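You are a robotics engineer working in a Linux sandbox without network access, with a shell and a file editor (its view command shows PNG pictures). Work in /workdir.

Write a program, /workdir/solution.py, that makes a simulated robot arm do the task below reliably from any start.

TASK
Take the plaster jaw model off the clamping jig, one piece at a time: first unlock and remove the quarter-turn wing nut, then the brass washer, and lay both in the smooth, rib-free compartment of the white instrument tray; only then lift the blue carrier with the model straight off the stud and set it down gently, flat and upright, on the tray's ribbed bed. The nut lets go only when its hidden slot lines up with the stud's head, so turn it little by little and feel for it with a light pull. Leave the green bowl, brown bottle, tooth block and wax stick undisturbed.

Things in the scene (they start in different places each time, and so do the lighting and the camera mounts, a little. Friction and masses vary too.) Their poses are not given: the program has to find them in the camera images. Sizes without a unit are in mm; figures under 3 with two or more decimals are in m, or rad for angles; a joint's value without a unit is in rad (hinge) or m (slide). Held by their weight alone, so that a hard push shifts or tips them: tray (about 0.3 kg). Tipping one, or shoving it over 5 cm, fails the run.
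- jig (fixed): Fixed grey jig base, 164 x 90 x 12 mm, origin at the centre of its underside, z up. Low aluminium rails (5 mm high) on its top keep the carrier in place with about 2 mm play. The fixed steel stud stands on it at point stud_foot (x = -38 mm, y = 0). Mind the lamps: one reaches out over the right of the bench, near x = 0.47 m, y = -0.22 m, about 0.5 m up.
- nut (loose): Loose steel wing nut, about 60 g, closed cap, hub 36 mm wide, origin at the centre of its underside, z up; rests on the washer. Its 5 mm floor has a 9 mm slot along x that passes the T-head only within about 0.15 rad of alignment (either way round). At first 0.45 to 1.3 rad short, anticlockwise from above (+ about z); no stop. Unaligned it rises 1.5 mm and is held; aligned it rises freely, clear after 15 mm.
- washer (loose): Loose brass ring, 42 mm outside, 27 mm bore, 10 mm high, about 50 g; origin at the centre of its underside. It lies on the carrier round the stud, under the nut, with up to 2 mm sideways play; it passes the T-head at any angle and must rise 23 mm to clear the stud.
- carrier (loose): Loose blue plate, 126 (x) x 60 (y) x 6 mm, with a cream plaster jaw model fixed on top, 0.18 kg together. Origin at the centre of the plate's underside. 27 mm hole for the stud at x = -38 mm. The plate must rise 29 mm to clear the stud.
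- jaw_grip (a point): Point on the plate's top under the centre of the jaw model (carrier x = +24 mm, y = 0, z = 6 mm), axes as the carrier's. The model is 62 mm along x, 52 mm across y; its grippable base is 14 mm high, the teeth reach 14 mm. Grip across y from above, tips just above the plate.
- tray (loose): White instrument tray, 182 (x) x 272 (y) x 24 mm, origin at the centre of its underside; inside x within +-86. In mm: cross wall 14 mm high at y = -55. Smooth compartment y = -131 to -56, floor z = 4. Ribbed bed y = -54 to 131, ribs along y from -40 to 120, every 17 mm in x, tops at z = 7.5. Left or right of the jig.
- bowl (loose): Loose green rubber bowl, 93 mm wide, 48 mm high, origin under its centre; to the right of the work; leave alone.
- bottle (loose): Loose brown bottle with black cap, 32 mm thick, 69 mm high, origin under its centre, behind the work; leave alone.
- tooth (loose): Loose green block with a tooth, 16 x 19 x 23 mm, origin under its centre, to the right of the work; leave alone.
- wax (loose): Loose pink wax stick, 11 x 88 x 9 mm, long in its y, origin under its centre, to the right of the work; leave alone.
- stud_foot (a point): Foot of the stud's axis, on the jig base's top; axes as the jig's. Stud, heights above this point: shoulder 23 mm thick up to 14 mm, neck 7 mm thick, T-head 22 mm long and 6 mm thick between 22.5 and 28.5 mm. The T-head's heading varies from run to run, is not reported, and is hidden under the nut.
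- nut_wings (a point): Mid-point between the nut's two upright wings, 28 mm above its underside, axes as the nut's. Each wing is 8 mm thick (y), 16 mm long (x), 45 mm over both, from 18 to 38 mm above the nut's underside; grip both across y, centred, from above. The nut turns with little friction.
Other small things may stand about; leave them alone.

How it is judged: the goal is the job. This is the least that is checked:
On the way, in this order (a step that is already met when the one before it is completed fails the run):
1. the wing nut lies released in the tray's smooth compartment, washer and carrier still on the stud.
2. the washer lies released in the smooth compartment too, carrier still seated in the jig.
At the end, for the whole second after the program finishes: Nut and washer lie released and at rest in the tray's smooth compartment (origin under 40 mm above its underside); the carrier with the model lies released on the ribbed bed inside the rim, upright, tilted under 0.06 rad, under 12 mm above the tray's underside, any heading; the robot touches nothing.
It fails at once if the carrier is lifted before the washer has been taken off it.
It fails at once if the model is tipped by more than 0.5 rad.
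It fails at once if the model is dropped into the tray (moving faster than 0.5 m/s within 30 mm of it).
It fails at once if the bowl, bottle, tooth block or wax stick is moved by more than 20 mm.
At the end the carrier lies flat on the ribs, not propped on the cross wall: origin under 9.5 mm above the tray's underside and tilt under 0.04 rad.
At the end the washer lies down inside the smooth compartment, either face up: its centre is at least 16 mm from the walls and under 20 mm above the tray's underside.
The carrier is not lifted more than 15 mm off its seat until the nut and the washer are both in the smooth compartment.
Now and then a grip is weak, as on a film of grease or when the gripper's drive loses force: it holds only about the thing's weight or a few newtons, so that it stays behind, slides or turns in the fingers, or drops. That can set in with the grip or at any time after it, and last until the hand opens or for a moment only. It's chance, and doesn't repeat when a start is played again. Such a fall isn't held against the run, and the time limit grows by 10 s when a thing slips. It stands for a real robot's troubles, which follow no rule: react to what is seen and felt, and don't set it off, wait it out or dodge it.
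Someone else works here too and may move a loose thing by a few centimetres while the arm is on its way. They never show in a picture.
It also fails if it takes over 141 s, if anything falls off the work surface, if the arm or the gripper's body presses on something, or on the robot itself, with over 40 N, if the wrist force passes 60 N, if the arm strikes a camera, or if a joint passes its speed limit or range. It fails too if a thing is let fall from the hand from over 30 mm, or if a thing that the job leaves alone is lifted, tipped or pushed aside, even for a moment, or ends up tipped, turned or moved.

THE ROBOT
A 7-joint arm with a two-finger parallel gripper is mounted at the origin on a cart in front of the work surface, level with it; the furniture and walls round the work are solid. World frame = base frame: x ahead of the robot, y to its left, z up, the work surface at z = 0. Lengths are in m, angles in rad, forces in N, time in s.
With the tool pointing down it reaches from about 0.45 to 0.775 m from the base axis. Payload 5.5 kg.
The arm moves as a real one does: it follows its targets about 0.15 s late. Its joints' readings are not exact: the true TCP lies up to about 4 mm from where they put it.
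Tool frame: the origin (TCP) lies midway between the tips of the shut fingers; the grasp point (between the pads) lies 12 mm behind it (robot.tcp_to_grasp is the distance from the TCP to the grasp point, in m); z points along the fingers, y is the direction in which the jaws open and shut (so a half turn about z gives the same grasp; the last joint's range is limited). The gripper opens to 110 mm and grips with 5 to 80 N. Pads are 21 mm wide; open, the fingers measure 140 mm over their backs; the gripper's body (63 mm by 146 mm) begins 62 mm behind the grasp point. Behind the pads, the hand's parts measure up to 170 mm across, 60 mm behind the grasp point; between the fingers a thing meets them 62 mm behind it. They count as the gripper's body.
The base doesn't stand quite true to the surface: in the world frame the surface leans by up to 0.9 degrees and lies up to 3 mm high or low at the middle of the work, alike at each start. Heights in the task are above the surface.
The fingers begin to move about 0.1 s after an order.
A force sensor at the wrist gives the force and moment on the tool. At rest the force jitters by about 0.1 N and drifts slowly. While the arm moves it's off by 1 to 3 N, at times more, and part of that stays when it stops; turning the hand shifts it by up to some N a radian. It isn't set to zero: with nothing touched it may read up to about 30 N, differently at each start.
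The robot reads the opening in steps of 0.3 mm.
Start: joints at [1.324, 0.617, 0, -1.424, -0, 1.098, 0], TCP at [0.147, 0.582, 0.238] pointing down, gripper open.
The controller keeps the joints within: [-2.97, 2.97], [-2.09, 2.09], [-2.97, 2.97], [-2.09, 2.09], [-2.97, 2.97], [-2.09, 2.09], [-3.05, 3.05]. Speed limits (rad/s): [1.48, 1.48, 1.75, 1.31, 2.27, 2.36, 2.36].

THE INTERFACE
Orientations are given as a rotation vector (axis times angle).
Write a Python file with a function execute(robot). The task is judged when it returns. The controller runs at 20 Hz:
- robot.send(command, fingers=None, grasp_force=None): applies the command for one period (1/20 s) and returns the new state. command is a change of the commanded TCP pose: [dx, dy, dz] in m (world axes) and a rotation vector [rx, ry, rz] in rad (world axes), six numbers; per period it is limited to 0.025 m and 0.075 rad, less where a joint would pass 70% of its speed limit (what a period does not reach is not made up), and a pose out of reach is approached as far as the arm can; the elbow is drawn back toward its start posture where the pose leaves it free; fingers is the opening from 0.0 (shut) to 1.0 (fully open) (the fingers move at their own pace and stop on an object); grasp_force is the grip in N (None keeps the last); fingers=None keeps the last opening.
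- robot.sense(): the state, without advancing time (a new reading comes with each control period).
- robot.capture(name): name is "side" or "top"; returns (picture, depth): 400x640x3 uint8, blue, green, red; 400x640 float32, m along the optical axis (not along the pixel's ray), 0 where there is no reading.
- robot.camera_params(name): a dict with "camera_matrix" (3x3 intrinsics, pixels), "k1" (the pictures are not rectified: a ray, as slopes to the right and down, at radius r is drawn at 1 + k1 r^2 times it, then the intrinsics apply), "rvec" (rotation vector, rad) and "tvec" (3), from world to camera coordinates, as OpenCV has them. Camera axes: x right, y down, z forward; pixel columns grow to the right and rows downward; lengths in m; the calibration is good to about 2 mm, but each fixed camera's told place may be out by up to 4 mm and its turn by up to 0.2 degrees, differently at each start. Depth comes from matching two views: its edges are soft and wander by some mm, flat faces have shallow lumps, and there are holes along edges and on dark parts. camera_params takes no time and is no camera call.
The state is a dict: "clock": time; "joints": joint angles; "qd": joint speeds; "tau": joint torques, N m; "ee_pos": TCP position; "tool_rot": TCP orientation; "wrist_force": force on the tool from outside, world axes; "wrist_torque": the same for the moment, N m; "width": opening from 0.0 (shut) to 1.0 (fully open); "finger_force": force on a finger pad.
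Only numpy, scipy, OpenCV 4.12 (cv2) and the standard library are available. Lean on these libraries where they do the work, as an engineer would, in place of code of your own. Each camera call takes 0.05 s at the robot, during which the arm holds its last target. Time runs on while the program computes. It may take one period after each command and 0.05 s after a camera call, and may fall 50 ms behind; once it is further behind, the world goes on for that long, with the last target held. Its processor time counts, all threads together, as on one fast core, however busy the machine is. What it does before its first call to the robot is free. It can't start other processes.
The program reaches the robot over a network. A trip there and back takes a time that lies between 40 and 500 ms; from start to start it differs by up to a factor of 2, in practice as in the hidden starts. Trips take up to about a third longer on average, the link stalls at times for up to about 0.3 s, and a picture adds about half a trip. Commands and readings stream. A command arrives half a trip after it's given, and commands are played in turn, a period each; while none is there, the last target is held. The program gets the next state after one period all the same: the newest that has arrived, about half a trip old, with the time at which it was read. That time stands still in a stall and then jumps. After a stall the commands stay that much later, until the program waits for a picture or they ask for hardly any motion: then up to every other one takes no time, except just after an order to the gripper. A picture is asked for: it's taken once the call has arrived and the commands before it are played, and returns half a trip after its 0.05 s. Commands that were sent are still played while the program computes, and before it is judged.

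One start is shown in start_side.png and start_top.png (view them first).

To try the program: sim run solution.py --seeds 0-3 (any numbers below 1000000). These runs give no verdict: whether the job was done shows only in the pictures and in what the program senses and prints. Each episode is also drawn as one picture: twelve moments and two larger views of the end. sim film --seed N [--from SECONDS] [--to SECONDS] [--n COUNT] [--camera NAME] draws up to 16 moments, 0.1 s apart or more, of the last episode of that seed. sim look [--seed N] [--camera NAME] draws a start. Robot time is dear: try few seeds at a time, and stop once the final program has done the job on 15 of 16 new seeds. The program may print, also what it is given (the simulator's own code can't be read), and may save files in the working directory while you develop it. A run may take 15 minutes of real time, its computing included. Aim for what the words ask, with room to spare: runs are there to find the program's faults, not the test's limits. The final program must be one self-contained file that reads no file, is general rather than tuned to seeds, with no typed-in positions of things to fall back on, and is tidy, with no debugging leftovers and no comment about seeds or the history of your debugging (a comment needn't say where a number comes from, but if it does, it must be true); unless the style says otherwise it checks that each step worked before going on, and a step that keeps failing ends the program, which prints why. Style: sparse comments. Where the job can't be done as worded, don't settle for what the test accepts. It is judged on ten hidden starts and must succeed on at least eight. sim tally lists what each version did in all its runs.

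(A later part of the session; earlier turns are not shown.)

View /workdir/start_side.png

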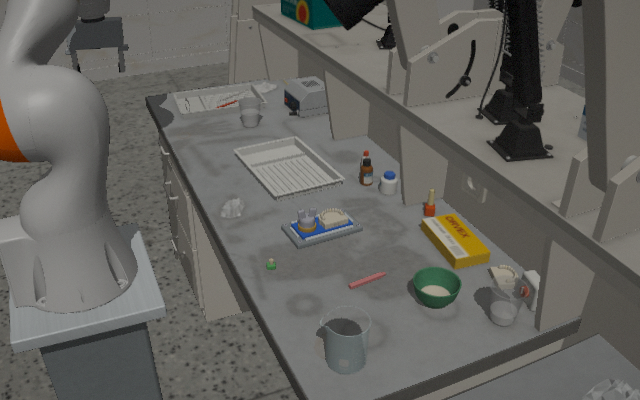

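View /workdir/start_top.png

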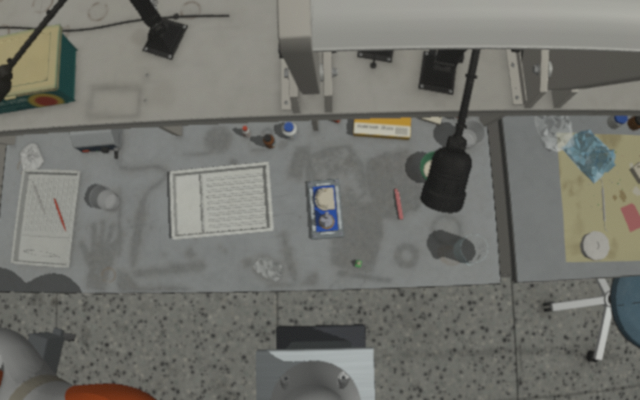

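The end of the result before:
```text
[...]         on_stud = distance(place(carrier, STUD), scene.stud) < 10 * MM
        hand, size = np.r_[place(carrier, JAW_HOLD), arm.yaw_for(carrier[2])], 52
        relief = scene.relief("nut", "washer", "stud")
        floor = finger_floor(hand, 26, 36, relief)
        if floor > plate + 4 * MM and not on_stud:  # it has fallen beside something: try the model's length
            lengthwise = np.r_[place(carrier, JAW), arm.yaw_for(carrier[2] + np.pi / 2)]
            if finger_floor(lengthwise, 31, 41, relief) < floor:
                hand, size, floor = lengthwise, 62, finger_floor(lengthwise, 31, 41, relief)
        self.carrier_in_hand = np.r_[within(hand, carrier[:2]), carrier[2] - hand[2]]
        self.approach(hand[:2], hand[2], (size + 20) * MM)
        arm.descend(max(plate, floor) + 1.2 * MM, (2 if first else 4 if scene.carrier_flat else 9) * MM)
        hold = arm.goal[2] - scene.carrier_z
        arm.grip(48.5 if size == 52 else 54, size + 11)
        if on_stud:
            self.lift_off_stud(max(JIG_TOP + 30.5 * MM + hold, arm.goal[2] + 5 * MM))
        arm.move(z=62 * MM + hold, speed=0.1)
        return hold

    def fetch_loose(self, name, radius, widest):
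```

```bash
cd /workdir; sim run solution.py --seeds 100-115 | tee final.log | grep -v drawn; python3 - <<'E'
import re,cv2,numpy as np
fs=re.findall(r'picture: (\S+)',open('final.log').read());T=[]
for f in fs:
    im=cv2.imread(f);a=cv2.resize(im[820:990,100:400],None,fx=1.5,fy=1.5,interpolation=2);b=cv2.resize(im[790:960,760:1060],None,fx=1.5,fy=1.5,interpolation=2)
    t=np.hstack([a,b]);cv2.putText(t,f.split('_')[-1][:-4],(5,22),0,.7,(0,0,255),2);T.append(t)
cv2.imwrite('a.png',np.vstack([np.hstack(T[i:i+2]) for i in range(0,len(T),2)]))
E
```

View /workdir/a.png

```text
seed 100: ran (75.72 s, 1.68 s of it while the program computed)
  peaks (forces smoothed over 0.04 s; joint_speed as a share of its limit): {'wrist_N': 19.27, 'joint_speed': 0.4}
  printed:
    Done: nut, washer and carrier lie in the tray.
seed 101: ran (93.25 s, 1.65 s of it while the program computed)
  peaks (forces smoothed over 0.04 s; joint_speed as a share of its limit): {'wrist_N': 17.2, 'joint_speed': 0.49}
  printed:
    Done: nut, washer and carrier lie in the tray.
seed 102: ran (81.53 s, 1.73 s of it while the program computed)
  peaks (forces smoothed over 0.04 s; joint_speed as a share of its limit): {'wrist_N': 24.38, 'joint_speed': 0.4}; upsets: ['tray was moved 26 mm at 5.0 s']
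  printed:
    Done: nut, washer and carrier lie in the tray.
seed 103: ran (96.34 s, 2.71 s of it while the program computed)
  peaks (forces smoothed over 0.04 s; joint_speed as a share of its limit): {'wrist_N': 15.73, 'joint_speed': 0.49}; upsets: ['tray was moved 18 mm at 51.3 s']
  printed:
    32 s, nut: it slipped out of the fingers
    Done: nut, washer and carrier lie in the tray.
seed 104: ran (77.17 s, 1.7 s of it while the program computed)
  peaks (forces smoothed over 0.04 s; joint_speed as a share of its limit): {'wrist_N': 16.77, 'joint_speed': 0.38}
  printed:
    Done: nut, washer and carrier lie in the tray.
seed 105: ran (57.43 s, 1.37 s of it while the program computed)
  peaks (forces smoothed over 0.04 s; joint_speed as a share of its limit): {'wrist_N': 20.95, 'joint_speed': 0.37}; upsets: ['tray was moved 29 mm at 5.4 s']
  printed:
    Stopped: the nut's slot was not found
seed 106: ran (79.94 s, 1.72 s of it while the program computed)
  peaks (forces smoothed over 0.04 s; joint_speed as a share of its limit): {'wrist_N': 16.64, 'joint_speed': 0.48}
  printed:
    Done: nut, washer and carrier lie in the tray.
seed 107: ran (89.76 s, 1.78 s of it while the program computed)
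  peaks (forces smoothed over 0.04 s; joint_speed as a share of its limit): {'wrist_N': 25.22, 'joint_speed': 0.53}
  printed:
    Done: nut, washer and carrier lie in the tray.
seed 108: ran (88.34 s, 1.74 s of it while the program computed)
  peaks (forces smoothed over 0.04 s; joint_speed as a share of its limit): {'wrist_N': 22.37, 'joint_speed': 0.46}; upsets: ['tray was moved 27 mm at 5.0 s']
  printed:
    Done: nut, washer and carrier lie in the tray.
seed 109: ran (87.13 s, 1.99 s of it while the program computed)
  peaks (forces smoothed over 0.04 s; joint_speed as a share of its limit): {'wrist_N': 17.11, 'joint_speed': 0.46}
  printed:
    63 s, carrier: it slipped out of the fingers
    Done: nut, washer and carrier lie in the tray.
seed 110: ran (84.73 s, 1.75 s of it while the program computed)
  peaks (forces smoothed over 0.04 s; joint_speed as a share of its limit): {'wrist_N': 16.13, 'joint_speed': 0.47}
  printed:
    Done: nut, washer and carrier lie in the tray.
seed 111: ran (77.15 s, 1.66 s of it while the program computed)
  peaks (forces smoothed over 0.04 s; joint_speed as a share of its limit): {'wrist_N': 23.87, 'joint_speed': 0.5}
  printed:
    Done: nut, washer and carrier lie in the tray.
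seed 112: ran (86.72 s, 1.72 s of it while the program computed)
  peaks (forces smoothed over 0.04 s; joint_speed as a share of its limit): {'wrist_N': 18.63, 'joint_speed': 0.37}
  printed:
    Done: nut, washer and carrier lie in the tray.
seed 113: ran (84.88 s, 1.61 s of it while the program computed)
  peaks (forces smoothed over 0.04 s; joint_speed as a share of its limit): {'wrist_N': 25.09, 'joint_speed': 0.47}
  printed:
    Done: nut, washer and carrier lie in the tray.
seed 114: ran (82.33 s, 1.72 s of it while the program computed)
  peaks (forces smoothed over 0.04 s; joint_speed as a share of its limit): {'wrist_N': 16.74, 'joint_speed': 0.48}
  printed:
    Done: nut, washer and carrier lie in the tray.
seed 115: ran (75.21 s, 1.72 s of it while the program computed)
  peaks (forces smoothed over 0.04 s; joint_speed as a share of its limit): {'wrist_N': 29.28, 'joint_speed': 0.48}
  printed:
    Done: nut, washer and carrier lie in the tray.
16 run
```

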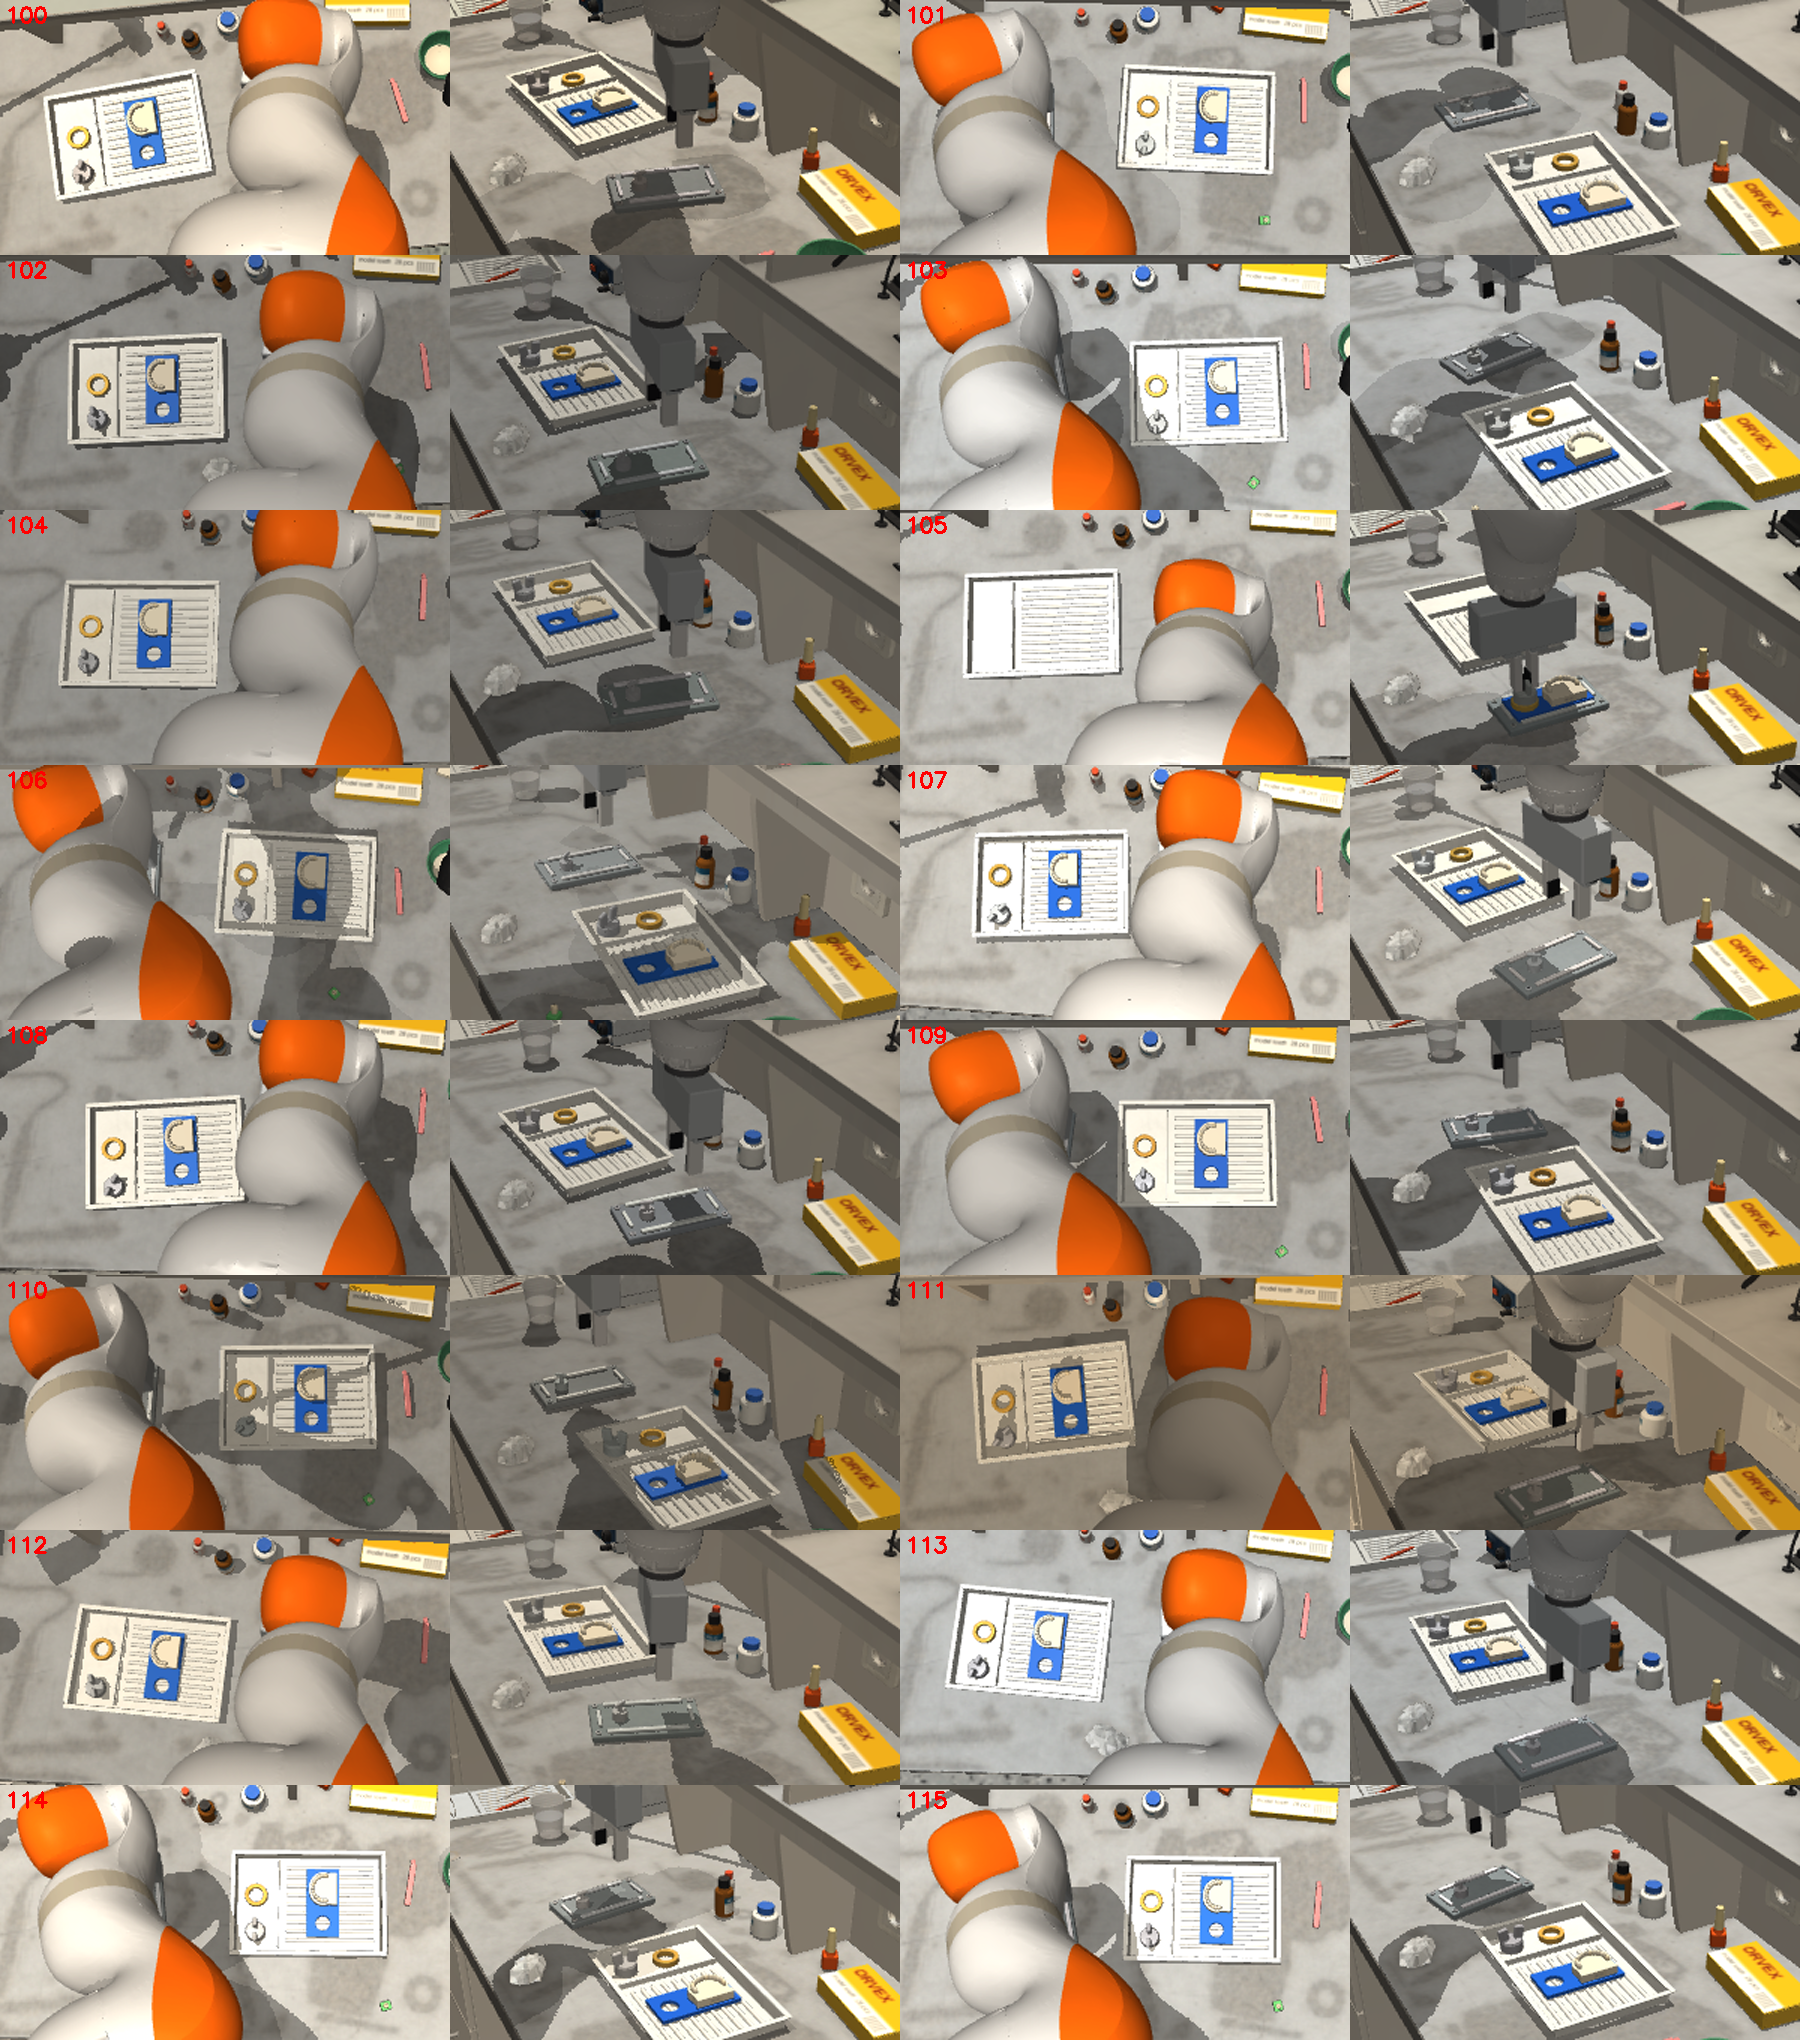

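```bash
cd /workdir && sim tally; ls -l solution.py final.log; cat final.log | cut -c1-220; grep -nE "open\(|np\.save|imwrite|seed" solution.py
```

```text
version 1, grab.py: 8 runs, on seeds 0-7; peak wrist force 0 N, highest fall 0 mm, largest shift of a thing to be left alone 0 mm
version 2, exp.py: 2 runs, on seeds 0-1; peak wrist force 60 N, highest fall 0 mm, largest shift of a thing to be left alone 0 mm
version 3, dev.py: 2 runs, on seeds 0-1; peak wrist force 20 N, highest fall 0 mm, largest shift of a thing to be left alone 0 mm
version 4, dev.py: 8 runs, on seeds 2-9; peak wrist force 30 N, highest fall 0 mm, largest shift of a thing to be left alone 0 mm
version 5, dev.py: 4 runs, on seeds 1,3,5-6; peak wrist force 30 N, highest fall 36 mm, largest shift of a thing to be left alone 0 mm
version 6, dev.py: 8 runs, on seeds 10-17; peak wrist force 41 N, highest fall 44 mm, largest shift of a thing to be left alone 0 mm
version 7, dev.py: 4 runs, on seeds 10,14,16-17; peak wrist force 22 N, highest fall 5 mm, largest shift of a thing to be left alone 0 mm
version 8, dev.py: 6 runs, on seeds 10,12-13,15-17; peak wrist force 22 N, highest fall 44 mm, largest shift of a thing to be left alone 0 mm
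version 9, solution.py as it stands: 16 runs, on seeds 100-115; peak wrist force 29 N, highest fall 0 mm, largest shift of a thing to be left alone 0 mm
-rw-r--r-- 1 agent agent  5028 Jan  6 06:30 final.log
-rw-r--r-- 1 agent agent 39554 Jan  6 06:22 solution.py
seed 100: ran (75.72 s, 1.68 s of it while the program computed)
  peaks (forces smoothed over 0.04 s; joint_speed as a share of its limit): {'wrist_N': 19.27, 'joint_speed': 0.4}
  printed:
    Done: nut, washer and carrier lie in the tray.
seed 101: ran (93.25 s, 1.65 s of it while the program computed)
  peaks (forces smoothed over 0.04 s; joint_speed as a share of its limit): {'wrist_N': 17.2, 'joint_speed': 0.49}
  printed:
    Done: nut, washer and carrier lie in the tray.
seed 102: ran (81.53 s, 1.73 s of it while the program computed)
  peaks (forces smoothed over 0.04 s; joint_speed as a share of its limit): {'wrist_N': 24.38, 'joint_speed': 0.4}; upsets: ['tray was moved 26 mm at 5.0 s']
  printed:
    Done: nut, washer and carrier lie in the tray.
seed 103: ran (96.34 s, 2.71 s of it while the program computed)
  peaks (forces smoothed over 0.04 s; joint_speed as a share of its limit): {'wrist_N': 15.73, 'joint_speed': 0.49}; upsets: ['tray was moved 18 mm at 51.3 s']
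  printed:
    32 s, nut: it slipped out of the fingers
    Done: nut, washer and carrier lie in the tray.
seed 104: ran (77.17 s, 1.7 s of it while the program computed)
  peaks (forces smoothed over 0.04 s; joint_speed as a share of its limit): {'wrist_N': 16.77, 'joint_speed': 0.38}
  printed:
    Done: nut, washer and carrier lie in the tray.
seed 105: ran (57.43 s, 1.37 s of it while the program computed)
  peaks (forces smoothed over 0.04 s; joint_speed as a share of its limit): {'wrist_N': 20.95, 'joint_speed': 0.37}; upsets: ['tray was moved 29 mm at 5.4 s']
  printed:
    Stopped: the nut's slot was not found
seed 106: ran (79.94 s, 1.72 s of it while the program computed)
  peaks (forces smoothed over 0.04 s; joint_speed as a share of its limit): {'wrist_N': 16.64, 'joint_speed': 0.48}
  printed:
    Done: nut, washer and carrier lie in the tray.
seed 107: ran (89.76 s, 1.78 s of it while the program computed)
  peaks (forces smoothed over 0.04 s; joint_speed as a share of its limit): {'wrist_N': 25.22, 'joint_speed': 0.53}
  printed:
    Done: nut, washer and carrier lie in the tray.
seed 108: ran (88.34 s, 1.74 s of it while the program computed)
  peaks (forces smoothed over 0.04 s; joint_speed as a share of its limit): {'wrist_N': 22.37, 'joint_speed': 0.46}; upsets: ['tray was moved 27 mm at 5.0 s']
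  printed:
    Done: nut, washer and carrier lie in the tray.
seed 109: ran (87.13 s, 1.99 s of it while the program computed)
  peaks (forces smoothed over 0.04 s; joint_speed as a share of its limit): {'wrist_N': 17.11, 'joint_speed': 0.46}
  printed:
    63 s, carrier: it slipped out of the fingers
    Done: nut, washer and carrier lie in the tray.
seed 110: ran (84.73 s, 1.75 s of it while the program computed)
  peaks (forces smoothed over 0.04 s; joint_speed as a share of its limit): {'wrist_N': 16.13, 'joint_speed': 0.47}
  printed:
    Done: nut, washer and carrier lie in the tray.
seed 111: ran (77.15 s, 1.66 s of it while the program computed)
  peaks (forces smoothed over 0.04 s; joint_speed as a share of its limit): {'wrist_N': 23.87, 'joint_speed': 0.5}
  printed:
    Done: nut, washer and carrier lie in the tray.
seed 112: ran (86.72 s, 1.72 s of it while the program computed)
  peaks (forces smoothed over 0.04 s; joint_speed as a share of its limit): {'wrist_N': 18.63, 'joint_speed': 0.37}
  printed:
    Done: nut, washer and carrier lie in the tray.
seed 113: ran (84.88 s, 1.61 s of it while the program computed)
  peaks (forces smoothed over 0.04 s; joint_speed as a share of its limit): {'wrist_N': 25.09, 'joint_speed': 0.47}
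  printed:
    Done: nut, washer and carrier lie in the tray.
seed 114: ran (82.33 s, 1.72 s of it while the program computed)
  peaks (forces smoothed over 0.04 s; joint_speed as a share of its limit): {'wrist_N': 16.74, 'joint_speed': 0.48}
  printed:
    Done: nut, washer and carrier lie in the tray.
seed 115: ran (75.21 s, 1.72 s of it while the program computed)
  peaks (forces smoothed over 0.04 s; joint_speed as a share of its limit): {'wrist_N': 29.28, 'joint_speed': 0.48}
  printed:
    Done: nut, washer and carrier lie in the tray.
seed 100 drawn, picture: /workdir/pics/film_58_100.png
seed 101 drawn, picture: /workdir/pics/film_58_101.png
seed 102 drawn, picture: /workdir/pics/film_58_102.png
seed 103 drawn, picture: /workdir/pics/film_58_103.png
seed 104 drawn, picture: /workdir/pics/film_58_104.png
seed 105 drawn, picture: /workdir/pics/film_58_105.png
seed 106 drawn, picture: /workdir/pics/film_58_106.png
seed 107 drawn, picture: /workdir/pics/film_58_107.png
seed 108 drawn, picture: /workdir/pics/film_58_108.png
seed 109 drawn, picture: /workdir/pics/film_58_109.png
seed 110 drawn, picture: /workdir/pics/film_58_110.png
seed 111 drawn, picture: /workdir/pics/film_58_111.png
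seed 112 drawn, picture: /workdir/pics/film_58_112.png
seed 113 drawn, picture: /workdir/pics/film_58_113.png
seed 114 drawn, picture: /workdir/pics/film_58_114.png
seed 115 drawn, picture: /workdir/pics/film_58_115.png
16 run
539:    def open(self, width, confirm=False):
562:            self.open(self.opening)
625:        arm.open(arm.opening)
638:        self.arm.open(opening)
656:                arm.open(arm.opening)
674:        arm.open(92 * MM)
684:        arm.open(66 * MM)
737:                arm.open(30 * MM)
858:        arm.open(arm.opening, confirm=True)
```

```bash
cd /workdir && grep -rhoE "upsets: .*" --include=*.log --include=*.txt . /tmp/bash_jobs.*/*/stdout 2>/dev/null | sed -E 's/[0-9.]+/N/g' | sort | uniq -c; grep -n "slipped out" -B12 -A3 solution.py | head -80; sim film --seed 103 --from 27 --to 36 --n 12; sim film --seed 109 --from 58 --to 67 --n 12; sim film --seed 105 --from 14 --to 57 --n 16
```

```text
      4 upsets: ['tray was moved N mm at N s']
428-class Arm:
429-    """Drives the hand, pointing straight at the surface, by fingertip position and yaw."""
430-
431-    def __init__(self, robot, slope):
432-        self.robot = robot
433-        self.lean = Rotation.align_vectors([[-slope[0], -slope[1], 1]], [[0, 0, 1]])[0]
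434-        self.origin = np.array([0, 0, -slope @ GRID.mean((0, 1))])
435-        self.state = robot.sense()
436-        self.recent = deque([self.state], maxlen=3)
437-        self.sent = self.state["ee_pos"], Rotation.from_rotvec(self.state["tool_rot"])
438-        self.goal, self.yaw = self.position, nearest(self.heading, np.pi, 2 * np.pi)
439-        self.opening = self.width  # to which the fingers return when they let go
440:        self.lost_below = 0  # a narrower opening than this means that the piece has slipped out
441-
442-    @property
443-    def position(self):
--
471-        return yaw + np.pi * (yaw < YAW_RANGE[0]) - np.pi * (yaw > YAW_RANGE[1])
472-
473-    def step(self, **gripper):
474-        position = self.lean.apply(self.goal) + self.origin
475-        rotation = self.lean * Rotation.from_euler("xz", [np.pi, self.yaw])
476-        command = np.r_[position - self.sent[0], (rotation * self.sent[1].inv()).as_rotvec()]
477-        self.sent = position, rotation
478-        self.state = self.robot.send(command, **gripper)
479-        if self.state["clock"] > self.recent[-1]["clock"]:
480-            self.recent.append(self.state)
481-        if self.width < self.lost_below:
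482-            self.lost_below = 0
483:            raise Retry("it slipped out of the fingers")
484-
485-    def wait(self, seconds, until=lambda: False):
486-        for _ in range(round(seconds / PERIOD)):
picture: /workdir/pics/part_1_103.png
picture: /workdir/pics/part_2_109.png
picture: /workdir/pics/part_3_105.png
```

View /workdir/pics/part_1_103.png

View /workdir/pics/part_2_109.png

View /workdir/pics/part_3_105.png

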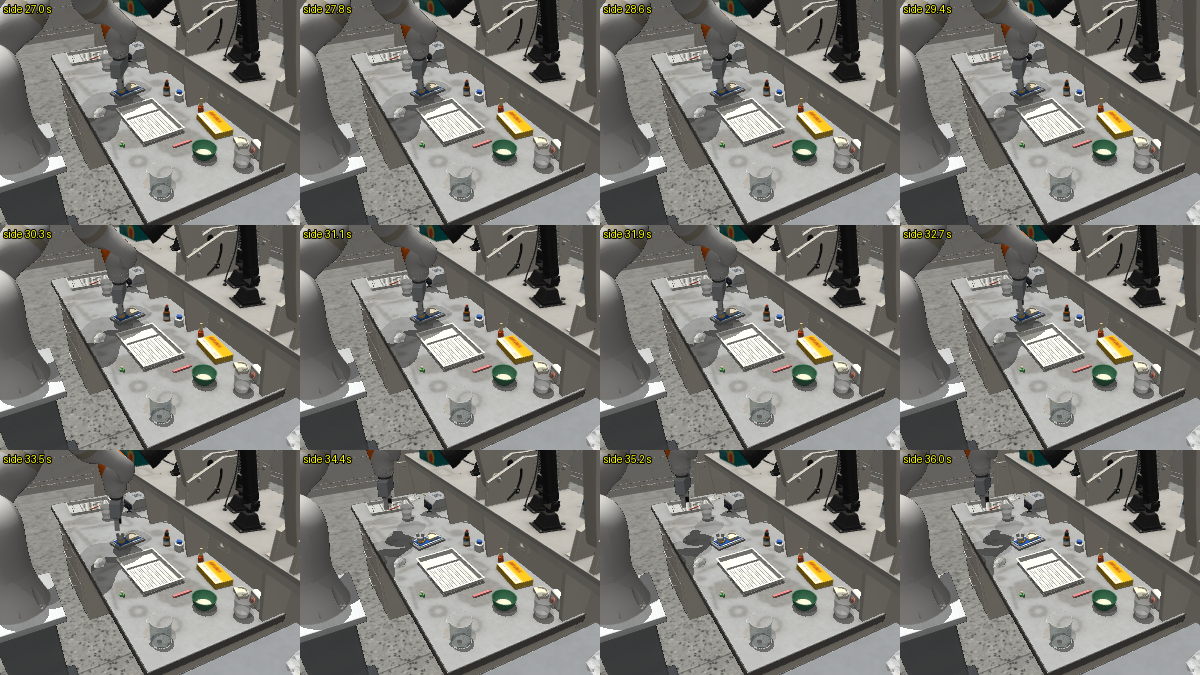

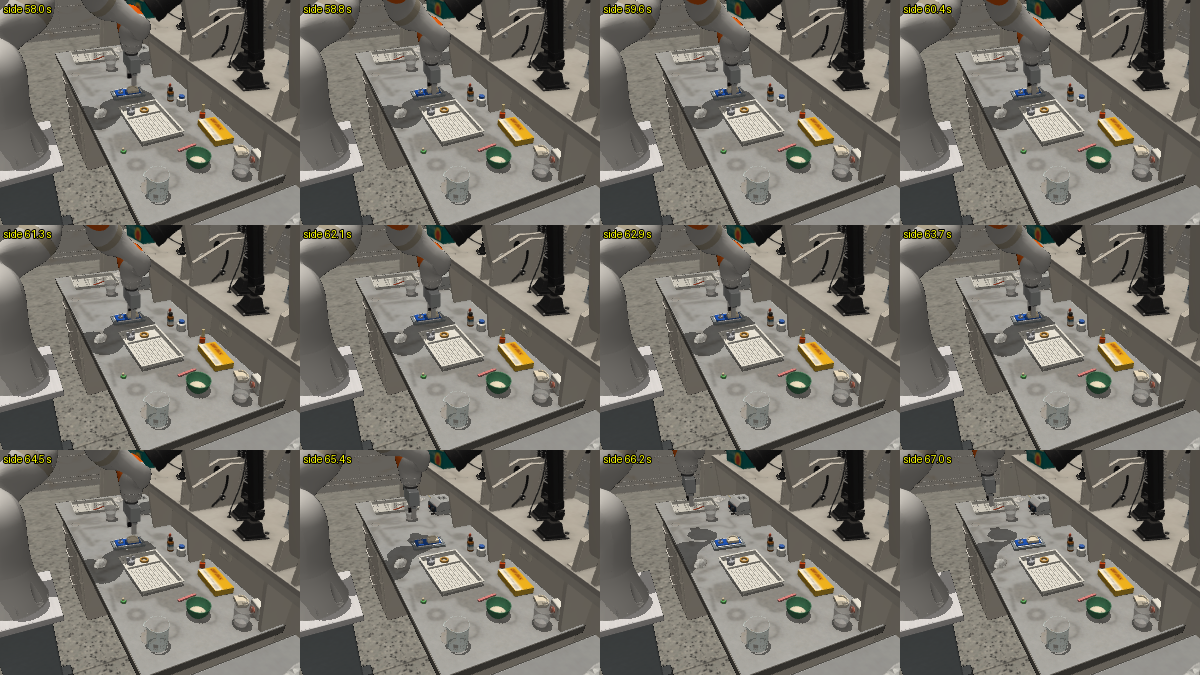

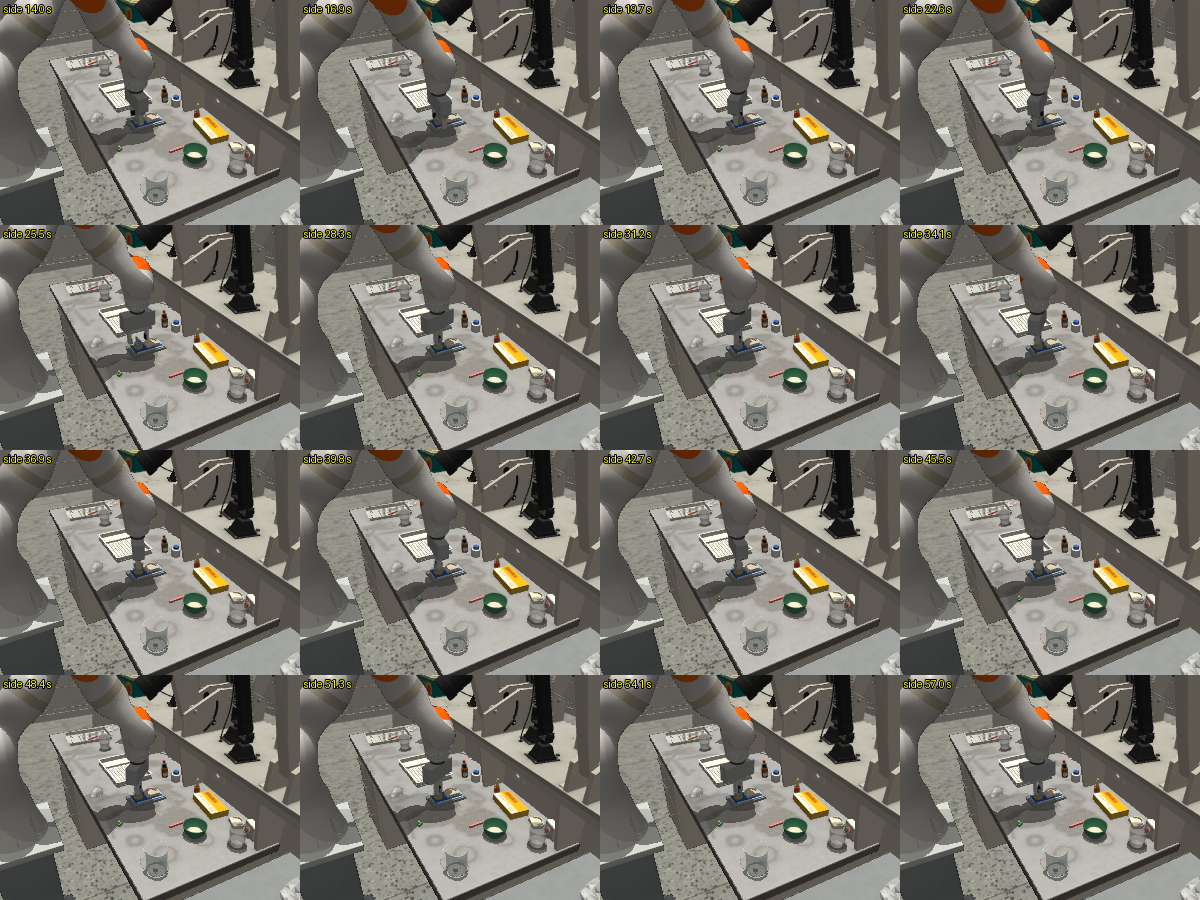

